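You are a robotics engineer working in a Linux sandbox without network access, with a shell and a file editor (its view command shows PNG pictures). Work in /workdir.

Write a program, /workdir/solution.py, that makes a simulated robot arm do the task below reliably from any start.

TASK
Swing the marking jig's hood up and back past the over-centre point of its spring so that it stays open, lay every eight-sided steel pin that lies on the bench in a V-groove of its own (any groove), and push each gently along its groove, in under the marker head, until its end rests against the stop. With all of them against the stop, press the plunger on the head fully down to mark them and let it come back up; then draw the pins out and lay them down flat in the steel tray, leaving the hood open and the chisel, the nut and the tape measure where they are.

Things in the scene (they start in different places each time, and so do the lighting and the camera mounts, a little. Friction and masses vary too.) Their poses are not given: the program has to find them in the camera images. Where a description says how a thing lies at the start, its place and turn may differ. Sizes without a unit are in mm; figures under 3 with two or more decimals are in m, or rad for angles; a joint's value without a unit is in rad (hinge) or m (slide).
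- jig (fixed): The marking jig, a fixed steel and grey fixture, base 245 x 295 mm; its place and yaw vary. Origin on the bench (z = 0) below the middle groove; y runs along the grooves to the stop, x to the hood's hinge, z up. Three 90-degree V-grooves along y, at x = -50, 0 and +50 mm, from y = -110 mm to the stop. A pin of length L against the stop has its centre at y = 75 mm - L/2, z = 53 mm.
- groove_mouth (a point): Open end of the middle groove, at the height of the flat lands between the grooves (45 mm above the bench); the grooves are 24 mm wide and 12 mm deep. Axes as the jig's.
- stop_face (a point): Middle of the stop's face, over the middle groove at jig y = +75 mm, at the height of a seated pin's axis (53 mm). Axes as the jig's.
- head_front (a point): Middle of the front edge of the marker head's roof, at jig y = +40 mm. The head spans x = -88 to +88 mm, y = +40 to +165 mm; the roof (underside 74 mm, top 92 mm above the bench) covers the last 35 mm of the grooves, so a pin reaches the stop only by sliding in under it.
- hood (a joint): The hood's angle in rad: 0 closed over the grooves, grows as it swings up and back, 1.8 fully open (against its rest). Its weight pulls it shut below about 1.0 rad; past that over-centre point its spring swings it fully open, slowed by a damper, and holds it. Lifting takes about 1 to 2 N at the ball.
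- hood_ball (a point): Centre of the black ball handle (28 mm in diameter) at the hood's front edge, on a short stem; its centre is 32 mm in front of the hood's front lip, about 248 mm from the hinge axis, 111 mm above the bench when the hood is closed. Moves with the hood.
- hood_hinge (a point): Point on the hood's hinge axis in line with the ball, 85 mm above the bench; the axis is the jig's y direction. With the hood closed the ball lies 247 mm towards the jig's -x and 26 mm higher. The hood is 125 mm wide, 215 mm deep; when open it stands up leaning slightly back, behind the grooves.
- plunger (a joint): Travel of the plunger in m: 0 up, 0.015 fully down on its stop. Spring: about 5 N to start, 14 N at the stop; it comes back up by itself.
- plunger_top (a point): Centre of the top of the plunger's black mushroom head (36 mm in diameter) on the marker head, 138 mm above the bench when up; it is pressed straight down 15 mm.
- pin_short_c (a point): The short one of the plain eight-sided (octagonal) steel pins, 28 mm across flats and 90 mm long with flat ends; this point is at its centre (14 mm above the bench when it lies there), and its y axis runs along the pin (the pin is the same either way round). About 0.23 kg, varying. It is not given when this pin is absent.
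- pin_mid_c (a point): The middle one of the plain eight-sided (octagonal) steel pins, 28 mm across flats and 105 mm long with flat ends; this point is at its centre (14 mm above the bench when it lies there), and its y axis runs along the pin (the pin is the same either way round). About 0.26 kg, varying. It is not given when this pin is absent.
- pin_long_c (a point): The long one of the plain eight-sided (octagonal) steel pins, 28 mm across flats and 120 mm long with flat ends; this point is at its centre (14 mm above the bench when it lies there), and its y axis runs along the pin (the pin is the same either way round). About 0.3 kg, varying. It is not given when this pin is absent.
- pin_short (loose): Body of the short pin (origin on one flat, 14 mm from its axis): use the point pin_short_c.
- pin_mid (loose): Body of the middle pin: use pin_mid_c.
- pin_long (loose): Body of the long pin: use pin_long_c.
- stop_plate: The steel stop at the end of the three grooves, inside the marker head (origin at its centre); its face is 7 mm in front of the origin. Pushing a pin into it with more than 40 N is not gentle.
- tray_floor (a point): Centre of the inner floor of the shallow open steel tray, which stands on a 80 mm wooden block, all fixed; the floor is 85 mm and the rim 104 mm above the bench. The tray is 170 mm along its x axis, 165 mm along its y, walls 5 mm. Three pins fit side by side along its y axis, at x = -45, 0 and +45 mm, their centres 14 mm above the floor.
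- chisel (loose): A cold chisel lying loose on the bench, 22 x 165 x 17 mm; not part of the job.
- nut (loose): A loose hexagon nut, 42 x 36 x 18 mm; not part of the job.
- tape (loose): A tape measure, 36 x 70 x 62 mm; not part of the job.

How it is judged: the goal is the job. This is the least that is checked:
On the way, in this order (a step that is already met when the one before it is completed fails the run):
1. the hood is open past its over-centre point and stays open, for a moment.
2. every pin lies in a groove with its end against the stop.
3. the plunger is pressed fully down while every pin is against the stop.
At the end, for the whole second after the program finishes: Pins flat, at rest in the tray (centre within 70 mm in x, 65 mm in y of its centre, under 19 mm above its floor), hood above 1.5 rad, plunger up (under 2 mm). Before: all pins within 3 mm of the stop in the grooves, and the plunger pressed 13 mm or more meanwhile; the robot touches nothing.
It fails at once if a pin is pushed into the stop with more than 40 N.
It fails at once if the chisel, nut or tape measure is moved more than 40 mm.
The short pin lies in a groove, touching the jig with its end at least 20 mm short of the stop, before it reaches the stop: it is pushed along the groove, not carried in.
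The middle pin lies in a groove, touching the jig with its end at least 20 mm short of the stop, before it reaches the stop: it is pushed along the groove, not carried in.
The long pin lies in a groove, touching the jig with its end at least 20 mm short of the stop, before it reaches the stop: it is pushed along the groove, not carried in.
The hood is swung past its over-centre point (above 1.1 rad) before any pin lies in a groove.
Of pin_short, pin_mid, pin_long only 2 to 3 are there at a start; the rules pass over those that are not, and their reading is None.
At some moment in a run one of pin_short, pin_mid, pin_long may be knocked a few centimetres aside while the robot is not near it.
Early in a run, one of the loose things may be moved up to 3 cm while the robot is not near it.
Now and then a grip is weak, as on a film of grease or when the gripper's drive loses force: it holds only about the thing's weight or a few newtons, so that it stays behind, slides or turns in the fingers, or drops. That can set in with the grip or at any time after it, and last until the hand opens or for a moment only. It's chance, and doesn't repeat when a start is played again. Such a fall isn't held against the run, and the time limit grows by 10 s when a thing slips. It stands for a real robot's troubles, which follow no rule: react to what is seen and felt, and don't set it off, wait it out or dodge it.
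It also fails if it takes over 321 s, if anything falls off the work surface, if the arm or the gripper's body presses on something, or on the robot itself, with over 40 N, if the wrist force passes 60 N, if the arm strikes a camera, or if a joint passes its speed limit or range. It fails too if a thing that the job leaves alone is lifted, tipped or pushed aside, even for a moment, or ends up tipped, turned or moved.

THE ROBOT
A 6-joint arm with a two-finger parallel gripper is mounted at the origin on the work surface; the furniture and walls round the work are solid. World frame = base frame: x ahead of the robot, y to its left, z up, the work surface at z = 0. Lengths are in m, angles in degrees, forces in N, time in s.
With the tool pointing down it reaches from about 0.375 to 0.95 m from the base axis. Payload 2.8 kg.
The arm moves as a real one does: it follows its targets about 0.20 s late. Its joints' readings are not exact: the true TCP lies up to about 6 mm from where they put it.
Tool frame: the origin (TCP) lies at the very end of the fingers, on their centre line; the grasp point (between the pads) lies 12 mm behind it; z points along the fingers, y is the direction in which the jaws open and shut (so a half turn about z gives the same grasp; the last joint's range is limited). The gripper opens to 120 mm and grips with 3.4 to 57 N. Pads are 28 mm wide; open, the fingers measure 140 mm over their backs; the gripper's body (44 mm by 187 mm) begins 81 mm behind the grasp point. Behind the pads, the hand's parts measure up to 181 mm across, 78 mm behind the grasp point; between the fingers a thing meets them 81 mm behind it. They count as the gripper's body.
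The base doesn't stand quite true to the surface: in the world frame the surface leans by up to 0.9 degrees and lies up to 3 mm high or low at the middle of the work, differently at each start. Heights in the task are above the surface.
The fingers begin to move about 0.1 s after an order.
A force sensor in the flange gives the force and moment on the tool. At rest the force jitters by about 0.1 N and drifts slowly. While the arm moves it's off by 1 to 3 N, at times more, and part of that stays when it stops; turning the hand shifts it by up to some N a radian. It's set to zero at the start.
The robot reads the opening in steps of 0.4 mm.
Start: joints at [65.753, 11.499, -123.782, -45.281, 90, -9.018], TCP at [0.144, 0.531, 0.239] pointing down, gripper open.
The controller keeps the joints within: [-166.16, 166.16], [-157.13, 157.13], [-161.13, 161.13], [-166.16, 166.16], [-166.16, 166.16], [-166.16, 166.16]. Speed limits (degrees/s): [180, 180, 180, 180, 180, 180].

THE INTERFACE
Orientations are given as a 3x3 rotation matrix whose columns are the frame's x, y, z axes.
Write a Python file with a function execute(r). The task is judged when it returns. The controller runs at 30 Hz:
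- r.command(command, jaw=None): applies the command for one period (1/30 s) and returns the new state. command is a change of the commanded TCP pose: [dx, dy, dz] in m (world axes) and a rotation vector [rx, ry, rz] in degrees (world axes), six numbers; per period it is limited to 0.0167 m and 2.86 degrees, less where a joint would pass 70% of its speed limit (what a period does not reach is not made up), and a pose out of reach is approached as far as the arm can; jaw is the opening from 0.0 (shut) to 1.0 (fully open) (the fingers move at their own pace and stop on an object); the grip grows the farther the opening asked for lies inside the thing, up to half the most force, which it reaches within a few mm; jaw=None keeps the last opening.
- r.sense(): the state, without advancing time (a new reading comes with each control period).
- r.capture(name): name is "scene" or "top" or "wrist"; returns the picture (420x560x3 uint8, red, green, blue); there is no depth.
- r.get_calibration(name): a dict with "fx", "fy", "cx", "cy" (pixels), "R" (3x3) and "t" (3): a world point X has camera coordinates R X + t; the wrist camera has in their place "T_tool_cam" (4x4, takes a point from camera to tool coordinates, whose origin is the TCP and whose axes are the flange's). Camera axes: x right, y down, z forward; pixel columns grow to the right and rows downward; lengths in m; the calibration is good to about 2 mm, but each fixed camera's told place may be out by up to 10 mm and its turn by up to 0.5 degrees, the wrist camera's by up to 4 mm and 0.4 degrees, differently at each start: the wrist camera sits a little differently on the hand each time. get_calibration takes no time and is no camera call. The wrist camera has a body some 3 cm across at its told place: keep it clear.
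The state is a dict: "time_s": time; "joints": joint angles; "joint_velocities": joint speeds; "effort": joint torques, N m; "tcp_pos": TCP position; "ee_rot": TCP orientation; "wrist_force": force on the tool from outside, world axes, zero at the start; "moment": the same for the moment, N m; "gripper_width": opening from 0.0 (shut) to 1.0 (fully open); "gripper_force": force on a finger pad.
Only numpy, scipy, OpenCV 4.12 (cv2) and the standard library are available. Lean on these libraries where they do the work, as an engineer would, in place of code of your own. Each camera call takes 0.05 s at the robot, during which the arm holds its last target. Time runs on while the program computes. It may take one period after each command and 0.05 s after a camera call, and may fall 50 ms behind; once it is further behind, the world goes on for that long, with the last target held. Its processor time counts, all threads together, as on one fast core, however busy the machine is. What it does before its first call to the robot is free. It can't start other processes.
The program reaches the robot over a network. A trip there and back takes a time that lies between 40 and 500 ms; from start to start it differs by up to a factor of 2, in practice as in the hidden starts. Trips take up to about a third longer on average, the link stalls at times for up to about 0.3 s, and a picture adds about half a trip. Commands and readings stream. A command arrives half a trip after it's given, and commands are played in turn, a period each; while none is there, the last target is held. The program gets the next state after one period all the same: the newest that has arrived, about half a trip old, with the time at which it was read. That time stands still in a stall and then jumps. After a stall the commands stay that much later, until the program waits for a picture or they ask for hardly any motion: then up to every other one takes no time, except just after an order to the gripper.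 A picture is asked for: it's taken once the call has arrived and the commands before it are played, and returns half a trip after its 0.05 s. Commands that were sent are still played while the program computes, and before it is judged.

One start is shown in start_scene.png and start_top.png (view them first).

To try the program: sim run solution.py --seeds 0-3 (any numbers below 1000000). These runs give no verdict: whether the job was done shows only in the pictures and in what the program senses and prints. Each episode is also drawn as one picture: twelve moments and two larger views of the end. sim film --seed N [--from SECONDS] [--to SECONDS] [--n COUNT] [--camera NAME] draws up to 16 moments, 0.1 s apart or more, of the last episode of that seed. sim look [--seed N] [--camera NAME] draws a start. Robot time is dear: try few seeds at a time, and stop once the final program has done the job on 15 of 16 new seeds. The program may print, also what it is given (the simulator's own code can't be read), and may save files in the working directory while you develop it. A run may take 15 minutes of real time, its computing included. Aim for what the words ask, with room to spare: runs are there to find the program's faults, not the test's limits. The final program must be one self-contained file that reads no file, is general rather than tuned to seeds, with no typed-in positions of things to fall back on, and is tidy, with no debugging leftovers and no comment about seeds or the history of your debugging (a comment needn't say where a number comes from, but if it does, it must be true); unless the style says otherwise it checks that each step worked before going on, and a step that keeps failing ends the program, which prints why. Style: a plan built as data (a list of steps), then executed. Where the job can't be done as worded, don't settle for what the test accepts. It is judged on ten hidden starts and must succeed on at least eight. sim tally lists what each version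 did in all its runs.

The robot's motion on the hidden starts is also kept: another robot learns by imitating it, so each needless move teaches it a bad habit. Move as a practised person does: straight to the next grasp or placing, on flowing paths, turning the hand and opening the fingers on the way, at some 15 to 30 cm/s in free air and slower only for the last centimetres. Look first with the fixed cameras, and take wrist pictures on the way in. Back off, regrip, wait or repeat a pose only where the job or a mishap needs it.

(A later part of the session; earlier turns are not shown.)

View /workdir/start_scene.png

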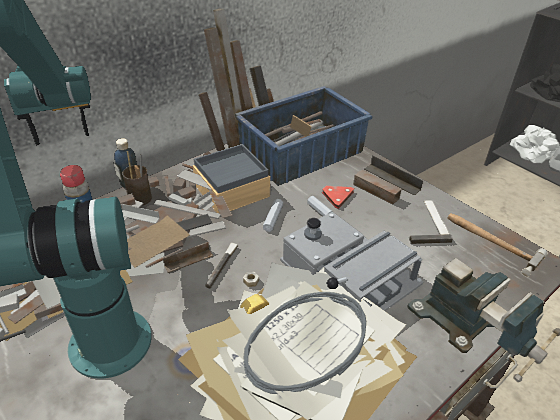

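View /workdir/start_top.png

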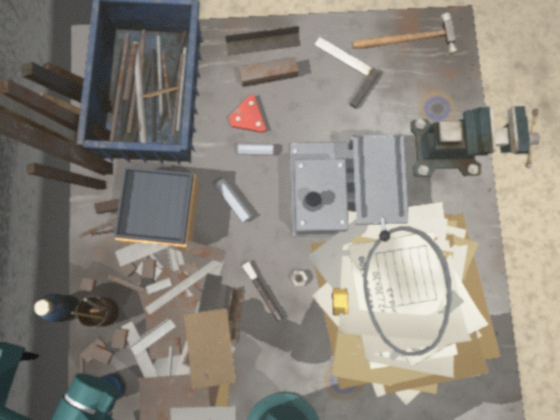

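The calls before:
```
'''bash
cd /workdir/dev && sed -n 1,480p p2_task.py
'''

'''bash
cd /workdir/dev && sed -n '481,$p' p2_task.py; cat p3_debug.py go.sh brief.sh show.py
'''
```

```text


# ---------------------------------------------------------------- the arm

RATE = 30
FULL_OPENING = 120 * MM
FREE_SPEED, TURN_SPEED = 0.26, 65
FACE_DOWN = pose(rotation=np.diag([1.0, -1.0, -1.0]))
START = pose((0.144, 0.531, 0.239), turn("z", 65.753 + 9.018)) @ FACE_DOWN

Waypoint = namedtuple("Waypoint", "pose speed opening", defaults=(FREE_SPEED, None))


def hand_at(frame, position, yaw=0, pitch=0):
    """The hand pointing down at a place in a frame, its camera on the side that yaw names."""
    return frame @ pose(position, turn("z", yaw)) @ FACE_DOWN @ pose(rotation=turn("y", pitch))


def shifted(T, offset):
    return pose(offset) @ T


def between(a, b, shares):
    """Poses on the straight way from a to b."""
    shares = np.atleast_1d(shares)[:, None]
    swing = Rotation.from_matrix(b[:3, :3] @ a[:3, :3].T).as_rotvec()
    T = np.tile(np.eye(4), (len(shares), 1, 1))
    T[:, :3, :3] = Rotation.from_rotvec(shares * swing).as_matrix() @ a[:3, :3]
    T[:, :3, 3] = a[:3, 3] + shares * (b[:3, 3] - a[:3, 3])
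    return T


def distance(a, b):
    return np.linalg.norm(a[:3, 3] - b[:3, 3])


def angle(a, b):
    return np.degrees(Rotation.from_matrix(b[:3, :3] @ a[:3, :3].T).magnitude())


def wrist_joint(T):
    """Roughly the last joint's angle with the hand pointing down at T."""
    x, y = T[:2, 3]
    base = np.degrees(np.arctan2(y, x) - np.arcsin(0.087 / np.hypot(x, y)))
    return (base - heading(T) + 180) % 360 - 180


class Arm:
    """Smooth moves, moves by feel, and pictures."""

    def __init__(self, robot):
        self.robot, self.target, self.state = robot, START, robot.sense()
        self.zero = self.force  # the force last read with the hand free
        self.slack = 0  # periods in a row without force on the pads
        self.lens = robot.get_calibration("wrist")
        self.mount = calibrate_wrist(robot.capture("wrist"), self.lens, self.opening)

    @property
    def hand(self):
        return pose(self.state["tcp_pos"], self.state["ee_rot"])

    @property
    def opening(self):
        return self.state["gripper_width"] * FULL_OPENING

    @property
    def force(self):
        return np.array(self.state["wrist_force"])

    def send(self, T, opening=None):
        swing = Rotation.from_matrix(T[:3, :3] @ self.target[:3, :3].T).as_rotvec(degrees=True)
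        jaw = None if opening is None else opening / FULL_OPENING
        self.state = self.robot.command(np.r_[T[:3, 3] - self.target[:3, 3], swing], jaw)
        self.target = T
        self.slack = self.slack + 1 if self.state["gripper_force"] < 0.2 else 0

    def wait(self, seconds, until=lambda: False):
        for _ in range(round(seconds * RATE)):
            if until():
                return True
            self.send(self.target)
        return until()

    def settle(self, tolerance=3 * MM):
        """Waits for the arm to catch up. If it fell short of its target, goes on from where it is."""
        if not self.wait(1.5, lambda: distance(self.hand, self.target) < tolerance
                         and np.abs(self.state["joint_velocities"]).max() < tolerance / MM):
            if distance(self.hand, self.target) > 4 * MM:
                self.target = self.hand

    def set_opening(self, opening, until, seconds=1.2):
        self.send(self.target, opening)
        return self.wait(seconds, until)

    def follow(self, waypoints, holding=False, force_limit=15, blend=0.45):
        """Runs through waypoints without stopping; stops at a bump, or if the held thing is lost."""
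        poses, orders, width = [self.target[None]], {}, int(blend * RATE) | 1
        for T, speed, opening in waypoints:
            last, so_far = poses[-1][-1], sum(map(len, poses))
            if opening is not None:
                orders[0 if so_far == 1 else so_far + width // 2] = opening
            n = int(max(distance(last, T) / speed, angle(last, T) / TURN_SPEED) * RATE) + 1
            poses.append(between(last, T, np.arange(1, n + 1) / n))
        poses = np.pad(np.concatenate(poses), ((width // 2,) * 2, (0, 0), (0, 0)), "edge")
        window = np.hanning(width + 2)[1:-1]
        poses = ndimage.convolve1d(poses, window / window.sum(), axis=0, mode="nearest")
        poses[:, :3, :3] = Rotation.from_matrix(poses[:, :3, :3]).as_matrix()
        allowance = np.linalg.norm(self.force - self.zero)  # for a contact that is being left
        for i, T in enumerate(poses[1:]):
            self.send(T, orders.get(i))
            if holding:
                self.check_hold()
            load = np.linalg.norm(self.force - self.zero)
            allowance = min(allowance, load) if i > RATE / 2 else allowance
            if load > force_limit + allowance:
                self.give_way(self.force - self.zero)
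                raise Mishap("the hand met something on its way")

    def check_hold(self):
        if self.opening < 25 * MM or self.slack > 4:
            raise Mishap("it slipped from the fingers")

    def give_way(self, force):
        """Takes the target back at once to a little short of where the hand is."""
        back = shifted(self.hand, 2 * MM * force / np.linalg.norm(force))
        n = int(max(distance(self.target, back) / 0.012, angle(self.target, back) / 2)) + 1
        for T in between(self.target, back, np.arange(1, n + 1) / n):
            self.send(T)

    def feel(self, direction, speed, reach, threshold, zero):
        """Creeps on until the force against the motion passes threshold; gives the TCP there, or None."""
        start, stale = self.target, 0
        while distance(self.target, start) < reach:
            stamp = self.state["time_s"]
            self.send(shifted(self.target, direction * speed / RATE * (stale < 2)))
            stale = stale + 1 if self.state["time_s"] == stamp else 0
            if (zero - self.force) @ direction > threshold:
                contact = self.hand[:3, 3]
                self.send(shifted(self.target, direction * min((contact - self.target[:3, 3]) @ direction, 0)))
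                return contact
        return None

    def look(self):
        """A wrist picture, taken at rest, with the hand itself masked out."""
        self.settle()
        image = self.robot.capture("wrist")
        self.state = self.robot.sense()
        self.zero = self.force
        view = View(image, self.lens, self.hand @ self.mount)
        for box in hand_boxes(self.opening):
            view.cover(apply(self.hand, box_corners(box)))
        return view

    def look_from_above(self):
        lens = self.robot.get_calibration("top")
        return View(self.robot.capture("top"), lens, np.linalg.inv(pose(lens["t"], lens["R"])))


# ---------------------------------------------------------------- what is known of the scene

FIRM_GRIP, LIGHT_GRIP = mm(23, 27)  # a light grip lets the ball turn and give in the pads
NARROW = 38 * MM  # leaves room round a pin between its neighbours
TIP_BELOW_AXIS = 4 * MM
PAD_HALF_WIDTH = 14 * MM
CLEARLY_SEEN, PARTLY_SEEN = 0.5, 0.26


@dataclass(eq=False)
class Pin:
    pose: np.ndarray
    length: float = PIN_LENGTHS[1]
    known: str = "roughly"  # or "exactly", "covered" (partly seen under the scrap), "held", "lost"
    seen_whole: bool = False  # whether a picture has shown its length
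    measured: bool = False  # whether the stop has confirmed its length
    real: bool = True  # False for a partly seen one until it has been gripped
    laid: bool = False  # whether it has been laid in the tray
    groove: float = None  # the x of the groove it is meant for
    grip: np.ndarray = None  # its pose in the tool frame while it is held

    @property
    def box(self):
        return np.outer((-1, 1), (self.length / 2, PIN_RADIUS, PIN_RADIUS))

    def hand_for(self, place):
        """The hand's pose that brings the held pin to place, as level as the hand can make it."""
        tilt = np.degrees(np.arcsin(self.grip[2, 0]))
        pitch = np.clip(tilt, -35, 35) if abs(tilt) > 3 else 0
        return place @ FACE_DOWN @ pose(rotation=turn("y", pitch)) @ pose(-self.grip[:3, 3] * (1, 0, 1))


def surface_points(box, spacing):
    axes = [np.linspace(a, b, int(np.ceil((b - a) / spacing)) + 1) for a, b in np.transpose(box)]
    points = np.array(list(product(*axes)))
    return points[box_distance(box, points) > -1e-6]


FINGER_POINTS = Edges([rectangle(-14, 14, 0, 10, z) for z in range(0, -81, -16)] + [rectangle(-14, 14, 21, 31, -81)], 0.007).points
BODY_POINTS = np.vstack([Edges([rectangle(-22, 22, -94, 94, -90)], 0.005).points, box_corners(mm((-22, -94, -90), (22, 94, -125))),
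                         Edges([line((0, -94, -90), (0, 94, -90)), rectangle(-22, 22, -94, 94, -160)], 0.02).points,
                         surface_points(mm((58, -45, -182), (98, -5, -142)), 0.02)])


def hand_points(opening):
    """Points on the fingers, the gripper's body and the camera, in the tool frame; for one opening or many."""
    finger = FINGER_POINTS + np.multiply.outer(opening, (0, 0.5, 0))[..., None, :]
    body = np.broadcast_to(BODY_POINTS, (*finger.shape[:-2], *BODY_POINTS.shape))
    return np.concatenate([finger, finger * (1, -1, 1), body], -2)


def grasp_options():
    """Ways to grip a pin, easiest first: rows of (cost, along, aside, lean, pitch, turned end for end).

    With the hand aside of the pin the fingers open wider, and slide the pin to their middle as they close.
    """
    options = np.stack(np.meshgrid(span(44, 4), span(42, 6), span(15, 5), (-30, -15, 0, 15, 30), (0, 1)), -1).reshape(-1, 5)
    along, aside, lean, pitch, turned = abs(options.T)
    cost = along + 0.5 * aside + 0.02 * along * aside + 1.5 * lean + 1.5 * pitch + 12 * turned
    return np.c_[cost, options][np.argsort(cost, kind="stable")]


GRASP_OPTIONS = grasp_options()


class Scene:
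    """The poses of the jig, the tray and the pins, and room for the hand among them."""

    def __init__(self, top):
        (self.jig, self.tray, self.crate), matches = zip(find_jig(top), find_tray(top), find_crate(top))
        if min(matches) < 0.45:
            raise Mishap("the top camera does not show the jig, the tray and the crate")
        self.jig_from_above = self.jig  # in the top camera's own, slightly wrong, frame
        self.hood = 0.0
        self.pins = [Pin(T) for T in find_plain_pins(top, self.on_free_bench)]
        self.pins.sort(key=lambda pin: -box_distance(CRATE_BOX, local(self.crate, pin.pose[:3, 3])))

    def on_free_bench(self, point):
        return (box_distance(PIN_AREA, point) < 0 and box_distance(BASE_BOX, local(self.jig, point)) > 0.008
                and box_distance(TRAY_BOX, local(self.tray, point)) > 0.008)

    def at_height(self, point, height):
        """The place at a height above the bench, over or under point."""
        return point + UP * (height - local(self.jig, point)[2])

    def solids(self, pins=()):
        hood = hood_pose(self.jig, self.hood)
        return ([(self.jig, box) for box in (BASE_BOX, BLOCK_BOX, HEAD_BOX, PLUNGER_BOX, HINGE_BOX)]
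                + [(hood, box) for box in HOOD_BOXES] + [(self.tray, box) for box in TRAY_SOLIDS]
                + [(self.crate, CRATE_BOX)] + [(pin.pose, pin.box) for pin in pins if pin.known not in ("held", "lost")])

    def room(self, poses, points, pins=()):
        """For each pose, the least distance between the points it carries and the solids."""
        cloud = points.reshape(-1, 3)
        world, extent = apply_each(poses, points), apply_each(poses, box_corners((cloud.min(0), cloud.max(0))))
        least = np.full(len(poses), 0.03)
        for T, (low, high) in self.solids(pins):
            corners = local(T, extent)
            near = ((corners.max(1) > low - 0.03) & (corners.min(1) < high + 0.03)).all(1)
            if near.any():
                least[near] = np.minimum(least[near], box_distance((low, high), local(T, world[near])).min(1))
        return least

    def raised(self, T, opening, margin=0.015):
        """T, lifted as far as it takes for the hand to have room."""
        poses = nudges(z=range(0, 150, 5)) @ T
        return poses[np.argmax(np.minimum(self.room(poses, hand_points(opening)), margin))]

    def route(self, start, goal, opening, held=None):
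        """Waypoints on the shortest of a few simple ways from start to goal that leave room."""
        points = hand_points(opening)
        if held:
            points = np.vstack([points, apply(held.grip, surface_points(held.box, 0.03))])
        margin = min(0.02, self.room(np.array([start, goal]), points).min() - 0.002)
        line = between(start, goal, np.linspace(0, 1, 21))
        heights = local(self.jig, line[:, :3, 3])[:, 2]
        options = np.array(list(product((0, 3, 6, 10), (11, 14, 17, 20), (0, 0.13, 0.17, 0.22, 0.3), (0, 0.05))))
        knots = options[:, :2].astype(int)
        offsets = (np.maximum(options[:, 2:3] - heights[knots], 0)[..., None] * UP
                   - options[:, 3, None, None] * self.jig[:3, 0])
        corners = np.concatenate([np.tile(start[:3, 3], (len(options), 1, 1)), line[knots][..., :3, 3] + offsets,
                                  np.tile(goal[:3, 3], (len(options), 1, 1))], 1)
        lengths = np.linalg.norm(np.diff(corners, axis=1), axis=2).sum(1)
        for i in np.unique(lengths.round(5), return_index=True)[1]:
            way = [*map(shifted, line[knots[i]], offsets[i]), goal]
            legs = (between(a, b, np.linspace(0, 1, int(distance(a, b) / 0.025) + 3)) for a, b in zip([start, *way], way))
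            if all(self.room(leg, points).min() >= margin for leg in legs):
                return [Waypoint(T) for T in way]
        raise Mishap("there is no clear way for the hand")

    def others(self, pin):
        return [other for other in self.pins if other is not pin]

    def vacant(self, pin):
        """A test of whether pin could lie at a pose: not inside a solid, nor where another pin is."""
        solids = self.solids(self.others(pin))
        return lambda T: all(box_distance(box, local(frame, T[:3, 3])) > 0.005 for frame, box in solids)

    def groove_of(self, pin):
        """The x of the groove in which the pin lies, or None."""
        x, y, z = local(self.jig, pin.pose[:3, 3])
        groove = GROOVES[abs(GROOVES - x).argmin()]
        aligned = abs(pin.pose[:3, 0] @ self.jig[:3, 1]) > 0.99
        return groove if aligned and abs(groove - x) < 0.006 and abs(z - SEATED_Z) < 0.01 and abs(y) < 0.11 else None

    def in_tray(self, pin):
        x, y, z = local(self.tray, pin.pose[:3, 3])
        return max(abs(x), abs(y)) < 0.062 and abs(z - TRAY_FLOOR_Z - PIN_RADIUS) < 0.005 and abs(pin.pose[2, 0]) < 0.06

    def facing(self, pin, hand):
        """The pin's pose, turned end for end if that saves the wrist some turning on the way to a groove."""
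        groove = heading(self.jig) - 90
        return min(pin.pose @ nudges(yaw=(0, 180)),
                   key=lambda T: abs(wrist_joint(T) - wrist_joint(hand)) + 1.5 * abs((heading(T) - groove + 180) % 360 - 180)
                   + 1000 * (abs(wrist_joint(T)) > 155))

    def plan_grasp(self, pin, hand, gap, view=None):
        """The hand's pose and opening for the easiest grip that has room; gap is the room wanted beside the pin."""
        facing = self.facing(pin, hand)
        in_groove = self.groove_of(pin) is not None
        _, along, aside, lean, pitch, turned = GRASP_OPTIONS.T
        allowed = (abs(along) * MM < pin.length / 2 - 0.012) & ((turned == 0) | (abs(wrist_joint(facing)) > 25))
        if in_groove:
            allowed &= (aside == 0) & (lean == 0) & (pitch == 0) & (turned == 0)
        best = np.inf, None, None
        for batch in np.split(GRASP_OPTIONS[allowed][:4000], [1, 20, *range(100, 4000, 150)]):
            if not len(batch) or batch[0, 0] > best[0]:
                break
            cost, along, aside, lean, pitch, turned = batch.T
            opening = np.minimum(2 * (abs(aside) * MM + PIN_RADIUS + gap), FULL_OPENING)
            poses = np.tile(np.eye(4), (len(batch), 1, 1))
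            poses[:, :3, :3] = turn("zyx", np.c_[180 * turned, pitch, lean]) @ FACE_DOWN[:3, :3]
            lowest_corner = abs(poses[:, 2, 0]) * PAD_HALF_WIDTH + abs(poses[:, 2, 1]) * (opening / 2 + 0.01)
            depth = np.minimum(TIP_BELOW_AXIS, PIN_RADIUS - 0.004 - lowest_corner)
            poses[:, :3, 3] = np.c_[along * MM, aside * MM, -depth]
            too_high = depth < 0.002
            poses = facing @ poses
            room = self.room(poses, hand_points(opening), self.others(pin))
            cost = cost + np.where((room < 0) | too_high, np.inf, 8 * np.maximum((3 if in_groove else 7) - room / MM, 0))
            if view:
                cost += 80 * np.maximum(clutter(view, poses, opening) - 0.15, 0)
            if cost.min() < best[0]:
                best = cost.min(), poses[cost.argmin()], opening[cost.argmin()]
        if best[1] is None:
            raise Mishap("there is no room for the fingers beside the pin")
        return best[1:]

    def standoff(self, grasp, opening):
        """A sideways shift that keeps the hand well off the crate's rim on the way down to a grasp and up again."""
        points = local(self.crate, apply(grasp, hand_points(opening)))
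        gaps = box_distance(CRATE_BOX, points)
        nearest = points[gaps.argmin()]
        away = self.crate[:3, :2] @ (nearest - np.clip(nearest, *CRATE_BOX))[:2]
        return away / (np.linalg.norm(away) + 1e-9) * max(0.016 - gaps.min(), 0)


def clutter(view, poses, openings):
    """For each pose, the share of the ground under the fingers that is not the colour of the bench."""
    finger = mm(*product(span(16, 4), range(1, 15, 3), [-4])) + np.outer(openings, (0, 0.5, 0))[:, None]
    pixel = view.pixel(view.project(apply_each(poses, np.concatenate([finger, finger * (1, -1, 1)], 1))))
    return ((abs(view.blueness.take(pixel)) > 0.035) * view.clear.take(pixel)).mean(1)


# ---------------------------------------------------------------- the steps

class Job:
    """The steps of the job. Each raises Mishap if it did not have its effect."""

    def __init__(self, robot):
        self.arm = Arm(robot)
        self.scene = Scene(self.arm.look_from_above())
        self.departure = []  # waypoints that take the hand clear of where it is; the next move begins with them

    def travel(self, goal, opening=None, held=None, then=()):
        """Leaves the last place, crosses to goal and runs on through the waypoints in then."""
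        start = self.departure[-1].pose if self.departure else self.arm.target
        way = self.scene.route(start, goal, max(opening or 0, self.arm.opening), held)
        way[0] = way[0]._replace(opening=opening)
        waypoints, self.departure = [*self.departure, *way, *then], []
        self.arm.follow(waypoints, holding=held is not None)

    def leave_upwards(self, height, first=()):
        start = first[-1].pose if first else self.arm.target
        top = max(self.scene.at_height(start[:3, 3], height)[2], start[2, 3] + 0.005)
        self.departure = [*first, Waypoint(shifted(start, UP * (top - start[2, 3])), 0.18)]

    def recover(self):
        """After a mishap: lets go of nothing that is still held, and plans to leave upwards."""
        arm = self.arm
        arm.wait(0.4)
        for pin in self.scene.pins:
            if pin.known == "held":
                pin.pose = arm.hand @ pin.grip
                if arm.opening < 25 * MM or arm.opening > 33 * MM:
                    pin.known = "lost"
        if not any(pin.known == "held" for pin in self.scene.pins) and 20 * MM < arm.opening < NARROW - MM:
            arm.set_opening(NARROW, lambda: arm.opening > NARROW - 3 * MM)
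        self.leave_upwards(0.15)

    # ---- the hood

    def survey_jig(self):
        """Refines the jig on the way to the ball, and with it all that the top camera found."""
        scene = self.scene
        self.travel(hand_at(scene.jig, mm(-70, 0, 200)), 52 * MM)
        guesses = scene.jig @ nudges(span(24, 3), span(24, 3), (-8, -3, 2))
        jig, match = align(self.arm.look(), SHUT_JIG, guesses, (5, 5, 5, 0.5, 0.5, 1.5))
        if match < 0.5:
            raise Mishap("the wrist camera does not show the jig")
        correction = jig @ np.linalg.inv(scene.jig)
        scene.jig, scene.tray, scene.crate = jig, correction @ scene.tray, correction @ scene.crate
        for pin in scene.pins:
            pin.pose = correction @ pin.pose

    def open_hood(self):
        """Grips the ball, swings it along its arc past the over-centre point and lets the spring take over."""
        arm, scene = self.arm, self.scene
        if self.departure:
            arm.wait(1.0)
            scene.hood = hood_angle(arm.look(), scene.jig)
            if scene.hood > 1.5:
                return
        scene.hood = 0.0
        arc = [hand_at(scene.jig, local(scene.jig, apply(hood_pose(scene.jig, a), BALL)) - mm(0, 0, 12))
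               for a in np.linspace(0, 1.25, 15)]
        self.travel(shifted(arc[0], 0.05 * UP), 52 * MM, then=[Waypoint(arc[0], 0.1)])
        arm.settle(4 * MM)
        self.close_fingers(LIGHT_GRIP, 5)
        arm.follow([Waypoint(T, 0.15) for T in arc[1:]], holding=True, force_limit=35)
        arm.wait(0.1)
        arm.set_opening(52 * MM, lambda: arm.opening > 48 * MM)
        arm.wait(0.1)
        scene.hood = HOOD_OPEN
        if hood_angle(arm.look(), scene.jig) < 1.2:
            raise Mishap("the hood did not swing open")

    # ---- finding pins

    def look_under_scrap(self, pin=None):
        """Sightings from two low, slanting views of the corner of the bench that the scrap overhangs."""
        scene, views = self.scene, []
        spot = scene.at_height(PIN_AREA[0] + mm(65, 305, 0), PIN_RADIUS)
        for yaw in (-40, -12):
            view_pose = hand_at(pose(spot, turn("z", yaw)), mm(102, -25, 92), pitch=-50)
            self.travel(scene.raised(view_pose, 0.08), 0.08)
            views.append(self.arm.look())
        vacant = scene.vacant(pin)
        return views, find_pins(views, spot + mm(30, -15, 0), 0.115, PIN_LENGTHS,
                                lambda T: scene.on_free_bench(T[:3, 3]) and vacant(T), count=5)

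    def find_covered_pins(self):
        """Adds the pins that the top camera could not see. They are taken first, while the view is fresh."""
        scene = self.scene
        self.low_views, sightings = self.look_under_scrap()
        for score, T, length in sightings[:3 - len(scene.pins)]:
            if score > PARTLY_SEEN or len(scene.pins) < 2:
                scene.pins.insert(0, Pin(T, length, "covered", real=False))
        if len(scene.pins) < 2:
            raise Mishap("fewer than two pins can be seen")

    def lengths_for(self, pin):
        if pin.measured:
            return [pin.length]
        return [length for length in PIN_LENGTHS if not any(p.measured and p.length == length for p in self.scene.others(pin))]

    def search(self, pin):
        """Looks for a pin that has fallen or been moved: round its last place first, then everywhere."""
        scene = self.scene
        places = [pin.pose[:3, 3], apply(scene.jig, mm(0, 270, 0)), apply(scene.jig, mm(0, 20, 0)), scene.tray[:3, 3],
                  apply(scene.jig, mm(-120, 170, 0))]
        for place in places if pin.real else []:
            yaw = np.clip(heading(self.arm.target) - heading(scene.jig), -110, 20)
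            x, y, _ = local(scene.jig, place)
            self.travel(scene.raised(hand_at(scene.jig, (x, y, 0.2), yaw) @ pose(mm(-30, 25, 0)), 0.11), 0.11)
            view, vacant, sightings = self.arm.look(), scene.vacant(pin), []
            for height in mm(15, 56, 102, 29, 80, 117):
                sightings += find_pins([view], scene.at_height(place, height), 0.15, self.lengths_for(pin),
                                       lambda T: vacant(T) and self.supported(T, pin), count=3, tilt=10)
                best = max(sightings, default=None, key=lambda sighting: sighting.score)
                if best and best.score > CLEARLY_SEEN + 0.15:
                    break
            if best and best.score > CLEARLY_SEEN:
```

```text
                pin.pose, pin.length, pin.known = best.pose, best.length, "roughly"
                return
        self.low_views, sightings = self.look_under_scrap(pin)
        if sightings and sightings[0].score > (PARTLY_SEEN if pin.real else CLEARLY_SEEN):
            pin.pose, pin.known = sightings[0].pose, "covered"
        else:
            if not pin.real and len(scene.pins) > 2:
                scene.pins.remove(pin)
            raise Mishap("the pin cannot be found")

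    def supported(self, T, pin):
        """Whether a pin at this pose would be resting on something."""
        scene = self.scene
        axis = np.outer(np.linspace(-0.5, 0.5, 9), (pin.length, 0, 0))
        lowest = local(scene.jig, apply(T, axis))[:, 2].min()
        return min(lowest, scene.room(T[None], axis, scene.others(pin))[0]) < PIN_RADIUS + 0.009

    def refine(self, pin):
        """Looks at a pin from above it, just before the grasp: it may have been knocked."""
        scene = self.scene
        yaw = heading(scene.facing(pin, self.arm.target))
        above = hand_at(pose(pin.pose[:3, 3], turn("z", yaw)), mm(-25, 0, 105))
        self.travel(scene.raised(above, 0.052, 0.01), 52 * MM)
        view, vacant = self.arm.look(), scene.vacant(pin)
        centre = pin.pose[:3, 3]
        if box_distance(CRATE_BOX, local(scene.crate, centre)) < 0.11:
            crate, match = align(view, CRATE, scene.crate @ nudges(span(8, 2), span(8, 2)), (3, 3, 1, 0.1, 0.1, 0.5))
            if match > 0.3:
                scene.crate = crate
        fallen = local(scene.jig, centre)[2] > 0.025 or abs(pin.pose[2, 0]) > 0.05
        for radius in (0.02, 0.1):
            sightings = find_pins([view], centre, radius, self.lengths_for(pin), vacant, 2, 10 if fallen else 0.5)
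            if sightings and sightings[0].score > CLEARLY_SEEN + 0.1 * (pin.known == "covered"):
                _, pin.pose, pin.length = sightings[0]
                pin.known, pin.seen_whole = "exactly", pin.known != "covered"
                return view
        if pin.known == "covered":
            sightings = find_pins([*self.low_views, view], centre, 0.02, self.lengths_for(pin), vacant, 3)
            if sightings:
                _, pin.pose, pin.length = sightings[0]
            return view
        pin.known = "lost"
        raise Mishap("the pin is not where it was")

    # ---- handling pins

    def close_fingers(self, opening, force):
        arm = self.arm
        arm.set_opening(opening, lambda: arm.state["gripper_force"] > force or arm.opening < 25 * MM, 0.9)
        if arm.slack or not 25 * MM < arm.opening < 33 * MM:
            raise Mishap("the fingers did not close on it")

    def take(self, index):
        """Grips a pin wherever it lies; one that is under the marker head is to be drawn out first."""
        arm, scene, pin = self.arm, self.scene, self.scene.pins[index]
        if pin.known == "held":
            return
        if pin.known == "lost":
            self.search(pin)
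        view = None if pin.known == "exactly" else self.refine(pin)
        covered, pin.known = pin.known == "covered", "lost"
        in_groove, height = scene.groove_of(pin) is not None, local(scene.jig, pin.pose[:3, 3])[2]
        gap = NARROW / 2 - PIN_RADIUS if height > 0.04 else 0.016 if covered else 0.007
        grasp, opening = scene.plan_grasp(pin, arm.target, gap, view if height < 0.022 and not covered else None)
        standoff = shifted(grasp, scene.standoff(grasp, opening))
        descent = [Waypoint(shifted(standoff, 0.038 * UP), 0.15), Waypoint(shifted(grasp, 0.022 * UP), 0.08), Waypoint(grasp, 0.06)]
        self.travel(scene.raised(shifted(standoff, 0.07 * UP), opening, 0.004), opening, then=descent)
        arm.settle()
        self.close_fingers(FIRM_GRIP, 15)
        centre = pin.pose[:3, 3] - grasp[:3, 1] * local(grasp, pin.pose[:3, 3])[1]
        axis = pin.pose[:3, 0] @ grasp[:3, :3]
        tilt = np.degrees(np.arctan(-axis[2] / axis[0]))
        pin.grip = pose(local(grasp, centre), turn("y", tilt)) @ FACE_DOWN
        pin.known, pin.real = "held", True
        under_roof = local(scene.jig, centre)[1] + pin.length / 2 - ROOF_Y + 0.012
        if in_groove and under_roof > 0:
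            first = Waypoint(shifted(grasp, scene.jig[:3, :3] @ (0, -under_roof, 0.0015)), 0.08)
        else:
            first = Waypoint(shifted(standoff, 0.025 * UP), 0.15)
        self.leave_upwards(max(0.09, height + 0.055), [first])

    def look_at_held(self, pin):
        """A picture with the pin in hand: updates how it sits in the fingers, and masks it out."""
        view = self.arm.look()
        self.arm.check_hold()
        hand, edges = self.arm.hand, pin_edges(pin.length)
        pads = pose((0, 0, -TIP_BELOW_AXIS)) @ FACE_DOWN
        offset = np.linalg.inv(pads) @ pin.grip
        slid = nudges(span(24, 1.5), z=span(4, 2)) @ offset
        turned = (nudges(z=span(8, 2), pitch=span(90, 3))[:, None] @ nudges(span(15, 3)) @ offset).reshape(-1, 4, 4)
        best = 0, pin.grip
        for guesses, tilt in ((slid, 2), (turned, 4)):
            T, match = align(view, edges, hand @ pads @ guesses, (3, 0.5, 2, 4, tilt, 0.3))
            if match > best[0] + 0.1:
                best = match, np.linalg.inv(hand) @ T
            if match > 0.6:
                break
        if best[0] > 0.35:
            pin.grip = best[1]
        view.cover(apply(hand @ pin.grip, box_corners(pin.box)))
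        return view

    def lay(self, pin, place, floor, opening):
        """Lowers the held pin to place by feel and lets go; floor is the level the fingertips could touch."""
        arm, up = self.arm, self.scene.jig[:3, 2]
        goal = pin.hand_for(place)
        tips = local(place, apply(goal, mm((-14, 0, 0), (14, 0, 0))))[:, 2].min()
        goal = shifted(goal, up * max(floor - tips, 0))
        hanging = abs((goal @ pin.grip)[:3, 0] @ up) * pin.length / 2
        zero = arm.force
        arm.follow([Waypoint(shifted(goal, up * (0.035 + hanging)), 0.17),
                    Waypoint(shifted(goal, up * (0.003 + hanging)), 0.07),
                    Waypoint(shifted(goal, up * 0.003), 0.025)], holding=True)
        contact = arm.feel(-up, 4 * MM, 0.011, 4.5, zero)
        arm.check_hold()
        arm.set_opening(opening, lambda: arm.opening > opening - 2 * MM)
        pin.pose, pin.known = place, "exactly"
        if contact is None or (contact - goal[:3, 3]) @ up > 0.0045:
            pin.known = "lost"
            raise Mishap("the pin did not come to rest where it should")

    def in_groove(self, pin, y):
        """A pin's pose in its groove, with its centre at y and its axis pointing away from the stop."""
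        return self.scene.jig @ pose((pin.groove, y, SEATED_Z), turn("z", -90))

    def longest(self, pin):
        return pin.length if pin.seen_whole else max(self.lengths_for(pin))

    def lay_in_groove(self, index):
        """Lays the pin in a free groove, just clear of the marker head's roof."""
        scene, pin = self.scene, self.scene.pins[index]
        laid = scene.pins[:index]
        choice = GROOVES[PIN_LENGTHS.index(self.longest(pin))]
        pin.groove = min((x for x in GROOVES if all(x != other.groove for other in laid)), key=lambda x: abs(x - choice))
        y = ROOF_Y - 0.011 - self.longest(pin) + pin.length / 2
        self.travel(shifted(pin.hand_for(self.in_groove(pin, y)), 0.085 * UP), held=pin)
        view = self.look_at_held(pin)
        for other in laid:
            view.cover(apply(other.pose, box_corners(other.box)))
        jig, match = align(view, OPEN_JIG, scene.jig @ nudges(span(3, 1.5), span(3, 1.5)), (2, 2, 2, 0.2, 0.2, 0.3))
        if match > 0.3:
            for other in laid:
                other.pose = jig @ np.linalg.inv(scene.jig) @ other.pose
            scene.jig = jig
        self.lay(pin, self.in_groove(pin, y), LAND_Z - SEATED_Z, NARROW)

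    def push_to_stop(self, index):
        """Pushes on the pin's tail with the shut fingers until the stop is felt, which also measures the pin."""
        arm, scene, pin = self.arm, self.scene, self.scene.pins[index]

        def behind(tail_y):
            return hand_at(scene.jig, (pin.groove, tail_y - PAD_HALF_WIDTH, LAND_Z + 0.005), -90)

        lengths = self.lengths_for(pin)
        longest = self.longest(pin)
        pin.known = "lost"
        arm.follow([Waypoint(behind(local(scene.jig, pin.pose[:3, 3])[1] - pin.length / 2 - 0.008), 0.12)], blend=0.35)
        if not arm.set_opening(0, lambda: arm.opening < 20 * MM):
            raise Mishap("the pin is not lying where it was laid")
        zero = arm.force
        arm.follow([Waypoint(behind(STOP_Y - longest - 0.004), 0.06)], blend=0.35)
        contact = arm.feel(scene.jig[:3, 1], 11 * MM, longest - min(lengths) + 0.02, 7, zero)
        self.leave_upwards(0.11, [Waypoint(shifted(arm.target, scene.jig[:3, :3] @ mm(0, -7, 3)), 0.05)])
        if contact is None:
            raise Mishap("no stop was felt")
        felt = STOP_Y - local(scene.jig, contact)[1] - PAD_HALF_WIDTH
        length = min(lengths, key=lambda length: abs(length - felt))
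        if abs(length - felt) > 0.006:
            raise Mishap("the pin stopped short of the stop")
        pin.pose, pin.length = self.in_groove(pin, STOP_Y - length / 2), length
        pin.known, pin.measured = "exactly", True

    def mark(self):
        """Presses the plunger until its stop is felt, then lets it rise with the fingertips."""
        arm, jig = self.arm, self.scene.jig
        down, top = -jig[:3, 2], hand_at(jig, PLUNGER, -90)
        self.travel(shifted(top, -0.025 * down), 0, then=[Waypoint(shifted(top, -0.004 * down), 0.06)])
        arm.settle(3 * MM)
        touch = arm.feel(down, 10 * MM, 0.014, 3.5, arm.force)
        if touch is None:
            raise Mishap("the plunger was not felt")
        depth = min((touch - top[:3, 3]) @ down, 0.003)
        arm.follow([Waypoint(shifted(top, (depth + PLUNGER_TRAVEL - 0.0025) * down), 0.025)], force_limit=20, blend=0.25)
        arm.wait(0.2)
        bottom = arm.feel(down, 2.5 * MM, 0.009, 7, arm.force)
        arm.wait(0.1)
        self.departure = [Waypoint(shifted(top, -0.003 * down), 0.05), Waypoint(shifted(top, -0.022 * down), 0.12)]
        if bottom is None or (bottom - touch) @ down < PLUNGER_TRAVEL - 0.002:
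            raise Mishap("the plunger did not go fully down")

    def draw_out(self, index):
        """Takes a marked pin, unless it is the last one and has ended up flat in the tray."""
        scene, pin = self.scene, self.scene.pins[index]
        if pin.known == "lost":
            self.search(pin)
        if not (scene.in_tray(pin) and (pin.laid or all(map(scene.in_tray, scene.others(pin))))):
            self.take(index)

    def lay_in_tray(self, index):
        """Lays the pin in the first free place: side by side, the outer ones first."""
        scene, pin = self.scene, self.scene.pins[index]
        if pin.known != "held":
            return
        yaw = min((-180, -90, 0, 90), key=lambda a: abs(heading(scene.tray) + a - heading(scene.jig) + 90))
        opening = 34 * MM
        across = (45, -45, 0) if len(scene.pins) > 2 else (28, -28, 45, -45, 0)
        places = pose(rotation=turn("z", yaw)) @ nudges(y=across, z=[(TRAY_FLOOR_Z + PIN_RADIUS) / MM])
        footprint = surface_points(np.outer((-1, 1), (pin.length / 2, opening / 2 + 0.01, 0.001)), 0.01)
        room = scene.room(scene.tray @ places, footprint, scene.others(pin))
        if room.max() < -0.001:
            raise Mishap("there is no free place in the tray")
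        place = places[np.argmax(np.minimum(room, 0.001))]
        self.travel(shifted(pin.hand_for(scene.tray @ place), 0.065 * UP), held=pin)
        view = self.look_at_held(pin)
        if not any(other.laid for other in scene.pins):
            tray, match = align(view, TRAY, scene.tray @ nudges(span(14, 2), span(14, 2), span(4, 2)), (4, 4, 3, 0.3, 0.3, 1))
            if match < 0.4:
                raise Mishap("the wrist camera does not show the tray")
            scene.tray = tray
        self.lay(pin, scene.tray @ place, -PIN_RADIUS, opening)
        pin.laid = True
        self.leave_upwards(0.145)

    def inspect(self):
        """A last look, with the hand lifted clear: every pin flat in the tray, the hood still open."""
        arm, scene = self.arm, self.scene
        last = self.departure[-1].pose if self.departure else arm.target
        self.travel(pose(scene.at_height(last[:3, 3], 0.2), last[:3, :3]), 0.11)
        view = arm.look()
        for pin in scene.pins:
            pin.pose, match = align(view, pin_edges(pin.length), pin.pose @ nudges(span(8, 2), span(4, 2)), (3, 2, 2, 0.3, 2, 2))
            if match < 0.4 or not scene.in_tray(pin):
                pin.known, pin.laid = "lost", False
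                raise Mishap("a pin does not lie flat in the tray")
        if hood_angle(arm.look_from_above(), scene.jig_from_above) < 1.5:
            raise Mishap("the hood is no longer open")


# ---------------------------------------------------------------- the plan

# pin: which pin the step is for (it is passed over if there are not that many);
# back: how many steps to go back after a mishap.
Step = namedtuple("Step", "action pin back", defaults=(None, 0))
ATTEMPTS = 5


def build_plan(pins_in_sight):
    plan = [Step(Job.survey_jig), Step(Job.open_hood)]
    if pins_in_sight < 3:
        plan.append(Step(Job.find_covered_pins))
    for pin in range(3):
        plan += [Step(Job.take, pin), Step(Job.lay_in_groove, pin, 1), Step(Job.push_to_stop, pin, 2)]
    plan.append(Step(Job.mark))
    for pin in range(3):
        plan += [Step(Job.draw_out, pin), Step(Job.lay_in_tray, pin, 1)]
    return plan + [Step(Job.inspect, back=6)]


def execute(r):
    try:
        job = Job(r)
    except Mishap as mishap:
        print(f"Stopped before moving: {mishap}.")
        return
    plan, failures, at = build_plan(len(job.scene.pins)), Counter(), 0
    while at < len(plan):
        action, pin, back = plan[at]
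        try:
            if pin is None:
                action(job)
            elif pin < len(job.scene.pins):
                action(job, pin)
            at += 1
        except Mishap as mishap:
            failures[at] += 1
            print(f"{action.__name__}{'' if pin is None else f' (pin {pin + 1})'}: {mishap}.")
            if failures[at] == ATTEMPTS:
                print(f"Stopped: this step failed {ATTEMPTS} times.")
                return
            job.recover()
            at -= back
    print(f"Done: {len(job.scene.pins)} pins marked and laid in the tray.")


# ======== debug harness
import pickle, time, os, traceback
np.set_printoptions(precision=1,suppress=True,linewidth=200)
LOG={'states':[],'pics':[],'ev':[]}; NOW=[0]
def desc(T): return np.r_[T[:3,3]*1e3,Rotation.from_matrix(T[:3,:3]).as_euler('xyz',degrees=True)]
def say(*a): print('%6.1f'%NOW[0],*a)
class Rec:
    def __init__(s,r): s.r=r; s.cpu=time.process_time()
    def command(s,c,j=None):
        st=s.r.command(c,j); NOW[0]=st['time_s']; LOG['states'].append((np.array(c),j,st)); return st
    def sense(s): return s.r.sense()
    def get_calibration(s,n): return s.r.get_calibration(n)
    def capture(s,n):
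        im=s.r.capture(n); LOG['pics'].append((n,im,dict(s.r.get_calibration(n)),s.r.sense())); return im
def wrap(owner,name,after):
    f=getattr(owner,name) if not isinstance(owner,dict) else owner[name]
    def g(*a,**k):
        t=time.process_time(); r=f(*a,**k); after(r,time.process_time()-t,*a); return r
    g.__name__=name
    if isinstance(owner,dict): owner[name]=g
    else: setattr(owner,name,g)
G=globals()
def ename(e):
    for k in ('SHUT_JIG','OPEN_JIG','TRAY','CRATE'):
        if e is G[k]: return k
    return 'pin' if isinstance(e,PinEdges) else 'hand'
def a_align(r,t,view,edges,*a):
    LOG['ev'].append((len(LOG['pics'])-1,view.camera,ename(edges),getattr(edges,'length',0),r[0]))
    if VERBOSE or ename(edges)!='hand': say('  align',ename(edges),desc(r[0]),'%.2f'%r[1],'cpu %.2f'%t)
def a_find(r,t,views,*a):
    if r: LOG['ev'].append((len(LOG['pics'])-1,views[-1].camera,'pin',r[0].length,r[0].pose))
    if r or VERBOSE: say('  pins',len(views),'; '.join('%.2f %s %d'%(s.score,desc(s.pose),s.length*1e3) for s in r[:2]),'cpu %.2f'%t)
VERBOSE=False
wrap(G,'align',a_align); wrap(G,'find_pins',a_find)
JOB=[]
def a_feel(r,t,arm,d,*a):
    sc=JOB[0].scene
    say('  feel',None if r is None else (local(sc.jig,r)*1e3 if local(sc.jig,r)[1]<.25 else ('tray',local(sc.tray,r)*1e3)),arm.force)
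wrap(Arm,'feel',a_feel)
wrap(Job,'look_at_held',lambda r,t,j,p:say('  grip',desc(p.grip@FACE_DOWN)))
wrap(G,'hood_angle',lambda r,t,*a:say('  hood',round(r,2)))
wrap(Job,'__init__',lambda r,t,j,*a:(JOB.append(j),say('init',len(j.scene.pins),'cpu %.2f'%t)))
wrap(Scene,'route',lambda r,t,*a:say('  route',len(r),'cpu %.2f'%t) if t>.08 else 0)
wrap(Scene,'plan_grasp',lambda r,t,s,p,*a:say('  grasp',None if r[0] is None else (desc(np.linalg.inv(p.pose)@r[0]@FACE_DOWN).round(0),r[1]),'cpu %.2f'%t))
for n in 'survey_jig open_hood find_covered_pins take draw_out lay_in_groove push_to_stop mark lay_in_tray inspect search'.split():
    wrap(Job,n,lambda r,t,j,*a,n=n:say(n,'done',a if n!='search' else ''))
_execute=execute
def execute(r):
    name='run_%d'%(time.time()*1000); print(name)
    try: _execute(Rec(r))
    except Exception: traceback.print_exc(); print(traceback.format_exc())
    finally: pickle.dump(LOG,open('/workdir/data/%s.pkl'%name,'wb'))
#!/bin/bash
cd /workdir; cat dev/p1_vision.py dev/p2_task.py > solution.py; cat solution.py dev/p3_debug.py $2 > dev/dbg.py
sim run dev/dbg.py --seeds $1 > dev/last.log 2>&1
python3 - <<'P'
import re,os
t=open('/workdir/dev/last.log').read()
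for b in re.split(r'(?m)^(?=seed \d+:)',t):
    m=re.match(r'seed (\d+):',b); f=re.search(r'run_\d+',b)
    if m: open('/workdir/data/r%s.log'%m[1],'w').write(b)
    if m and f and os.path.exists('/workdir/data/%s.pkl'%f[0]): os.rename('/workdir/data/%s.pkl'%f[0],'/workdir/data/r%s.pkl'%m[1])
P
#!/bin/bash
grep -E "^seed|peaks|Done|Stopped|^    [a-z_]+( \(pin .\))?: |Error|line [0-9]" ${1:-last.log} | grep -v drawn | sed 's/(forces smoothed.*limit)//'
import sys
exec(open('p1_vision.py').read()+open('p2_task.py').read())
import pickle
from util import save,grid
L=pickle.load(open('../data/r%s.pkl'%sys.argv[1],'rb')); P=L['pics']
t0,t1=(float(sys.argv[2]),float(sys.argv[3])) if len(sys.argv)>2 else (0,999)
ims=[]
for k,p in enumerate(P):
    if not t0<=p[3]['time_s']<=t1: continue
    im=p[1].copy()
    if len(sys.argv)<5:
      for i,cam,n,l,T in L['ev']:
        if i==k and n!='hand':
            v=View(im,p[2],cam); e=pin_edges(l) if n=='pin' else globals()[n]
            for u in v.project(apply(T,e.points[e.visible(local(T,v.eye)[None])[0]])):
                cv2.circle(im,tuple(np.clip(u+.5,-99,9999).astype(int).tolist()),0,(255,0,0) if n=='pin' else (0,255,0),-1)
    cv2.putText(im,'%d %.1f'%(k,p[3]['time_s']),(5,410),0,.7,(255,255,0),2); ims.append(im)
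save('z',grid(ims[:16],min(4 if len(ims)>9 else 3,len(ims))))
```

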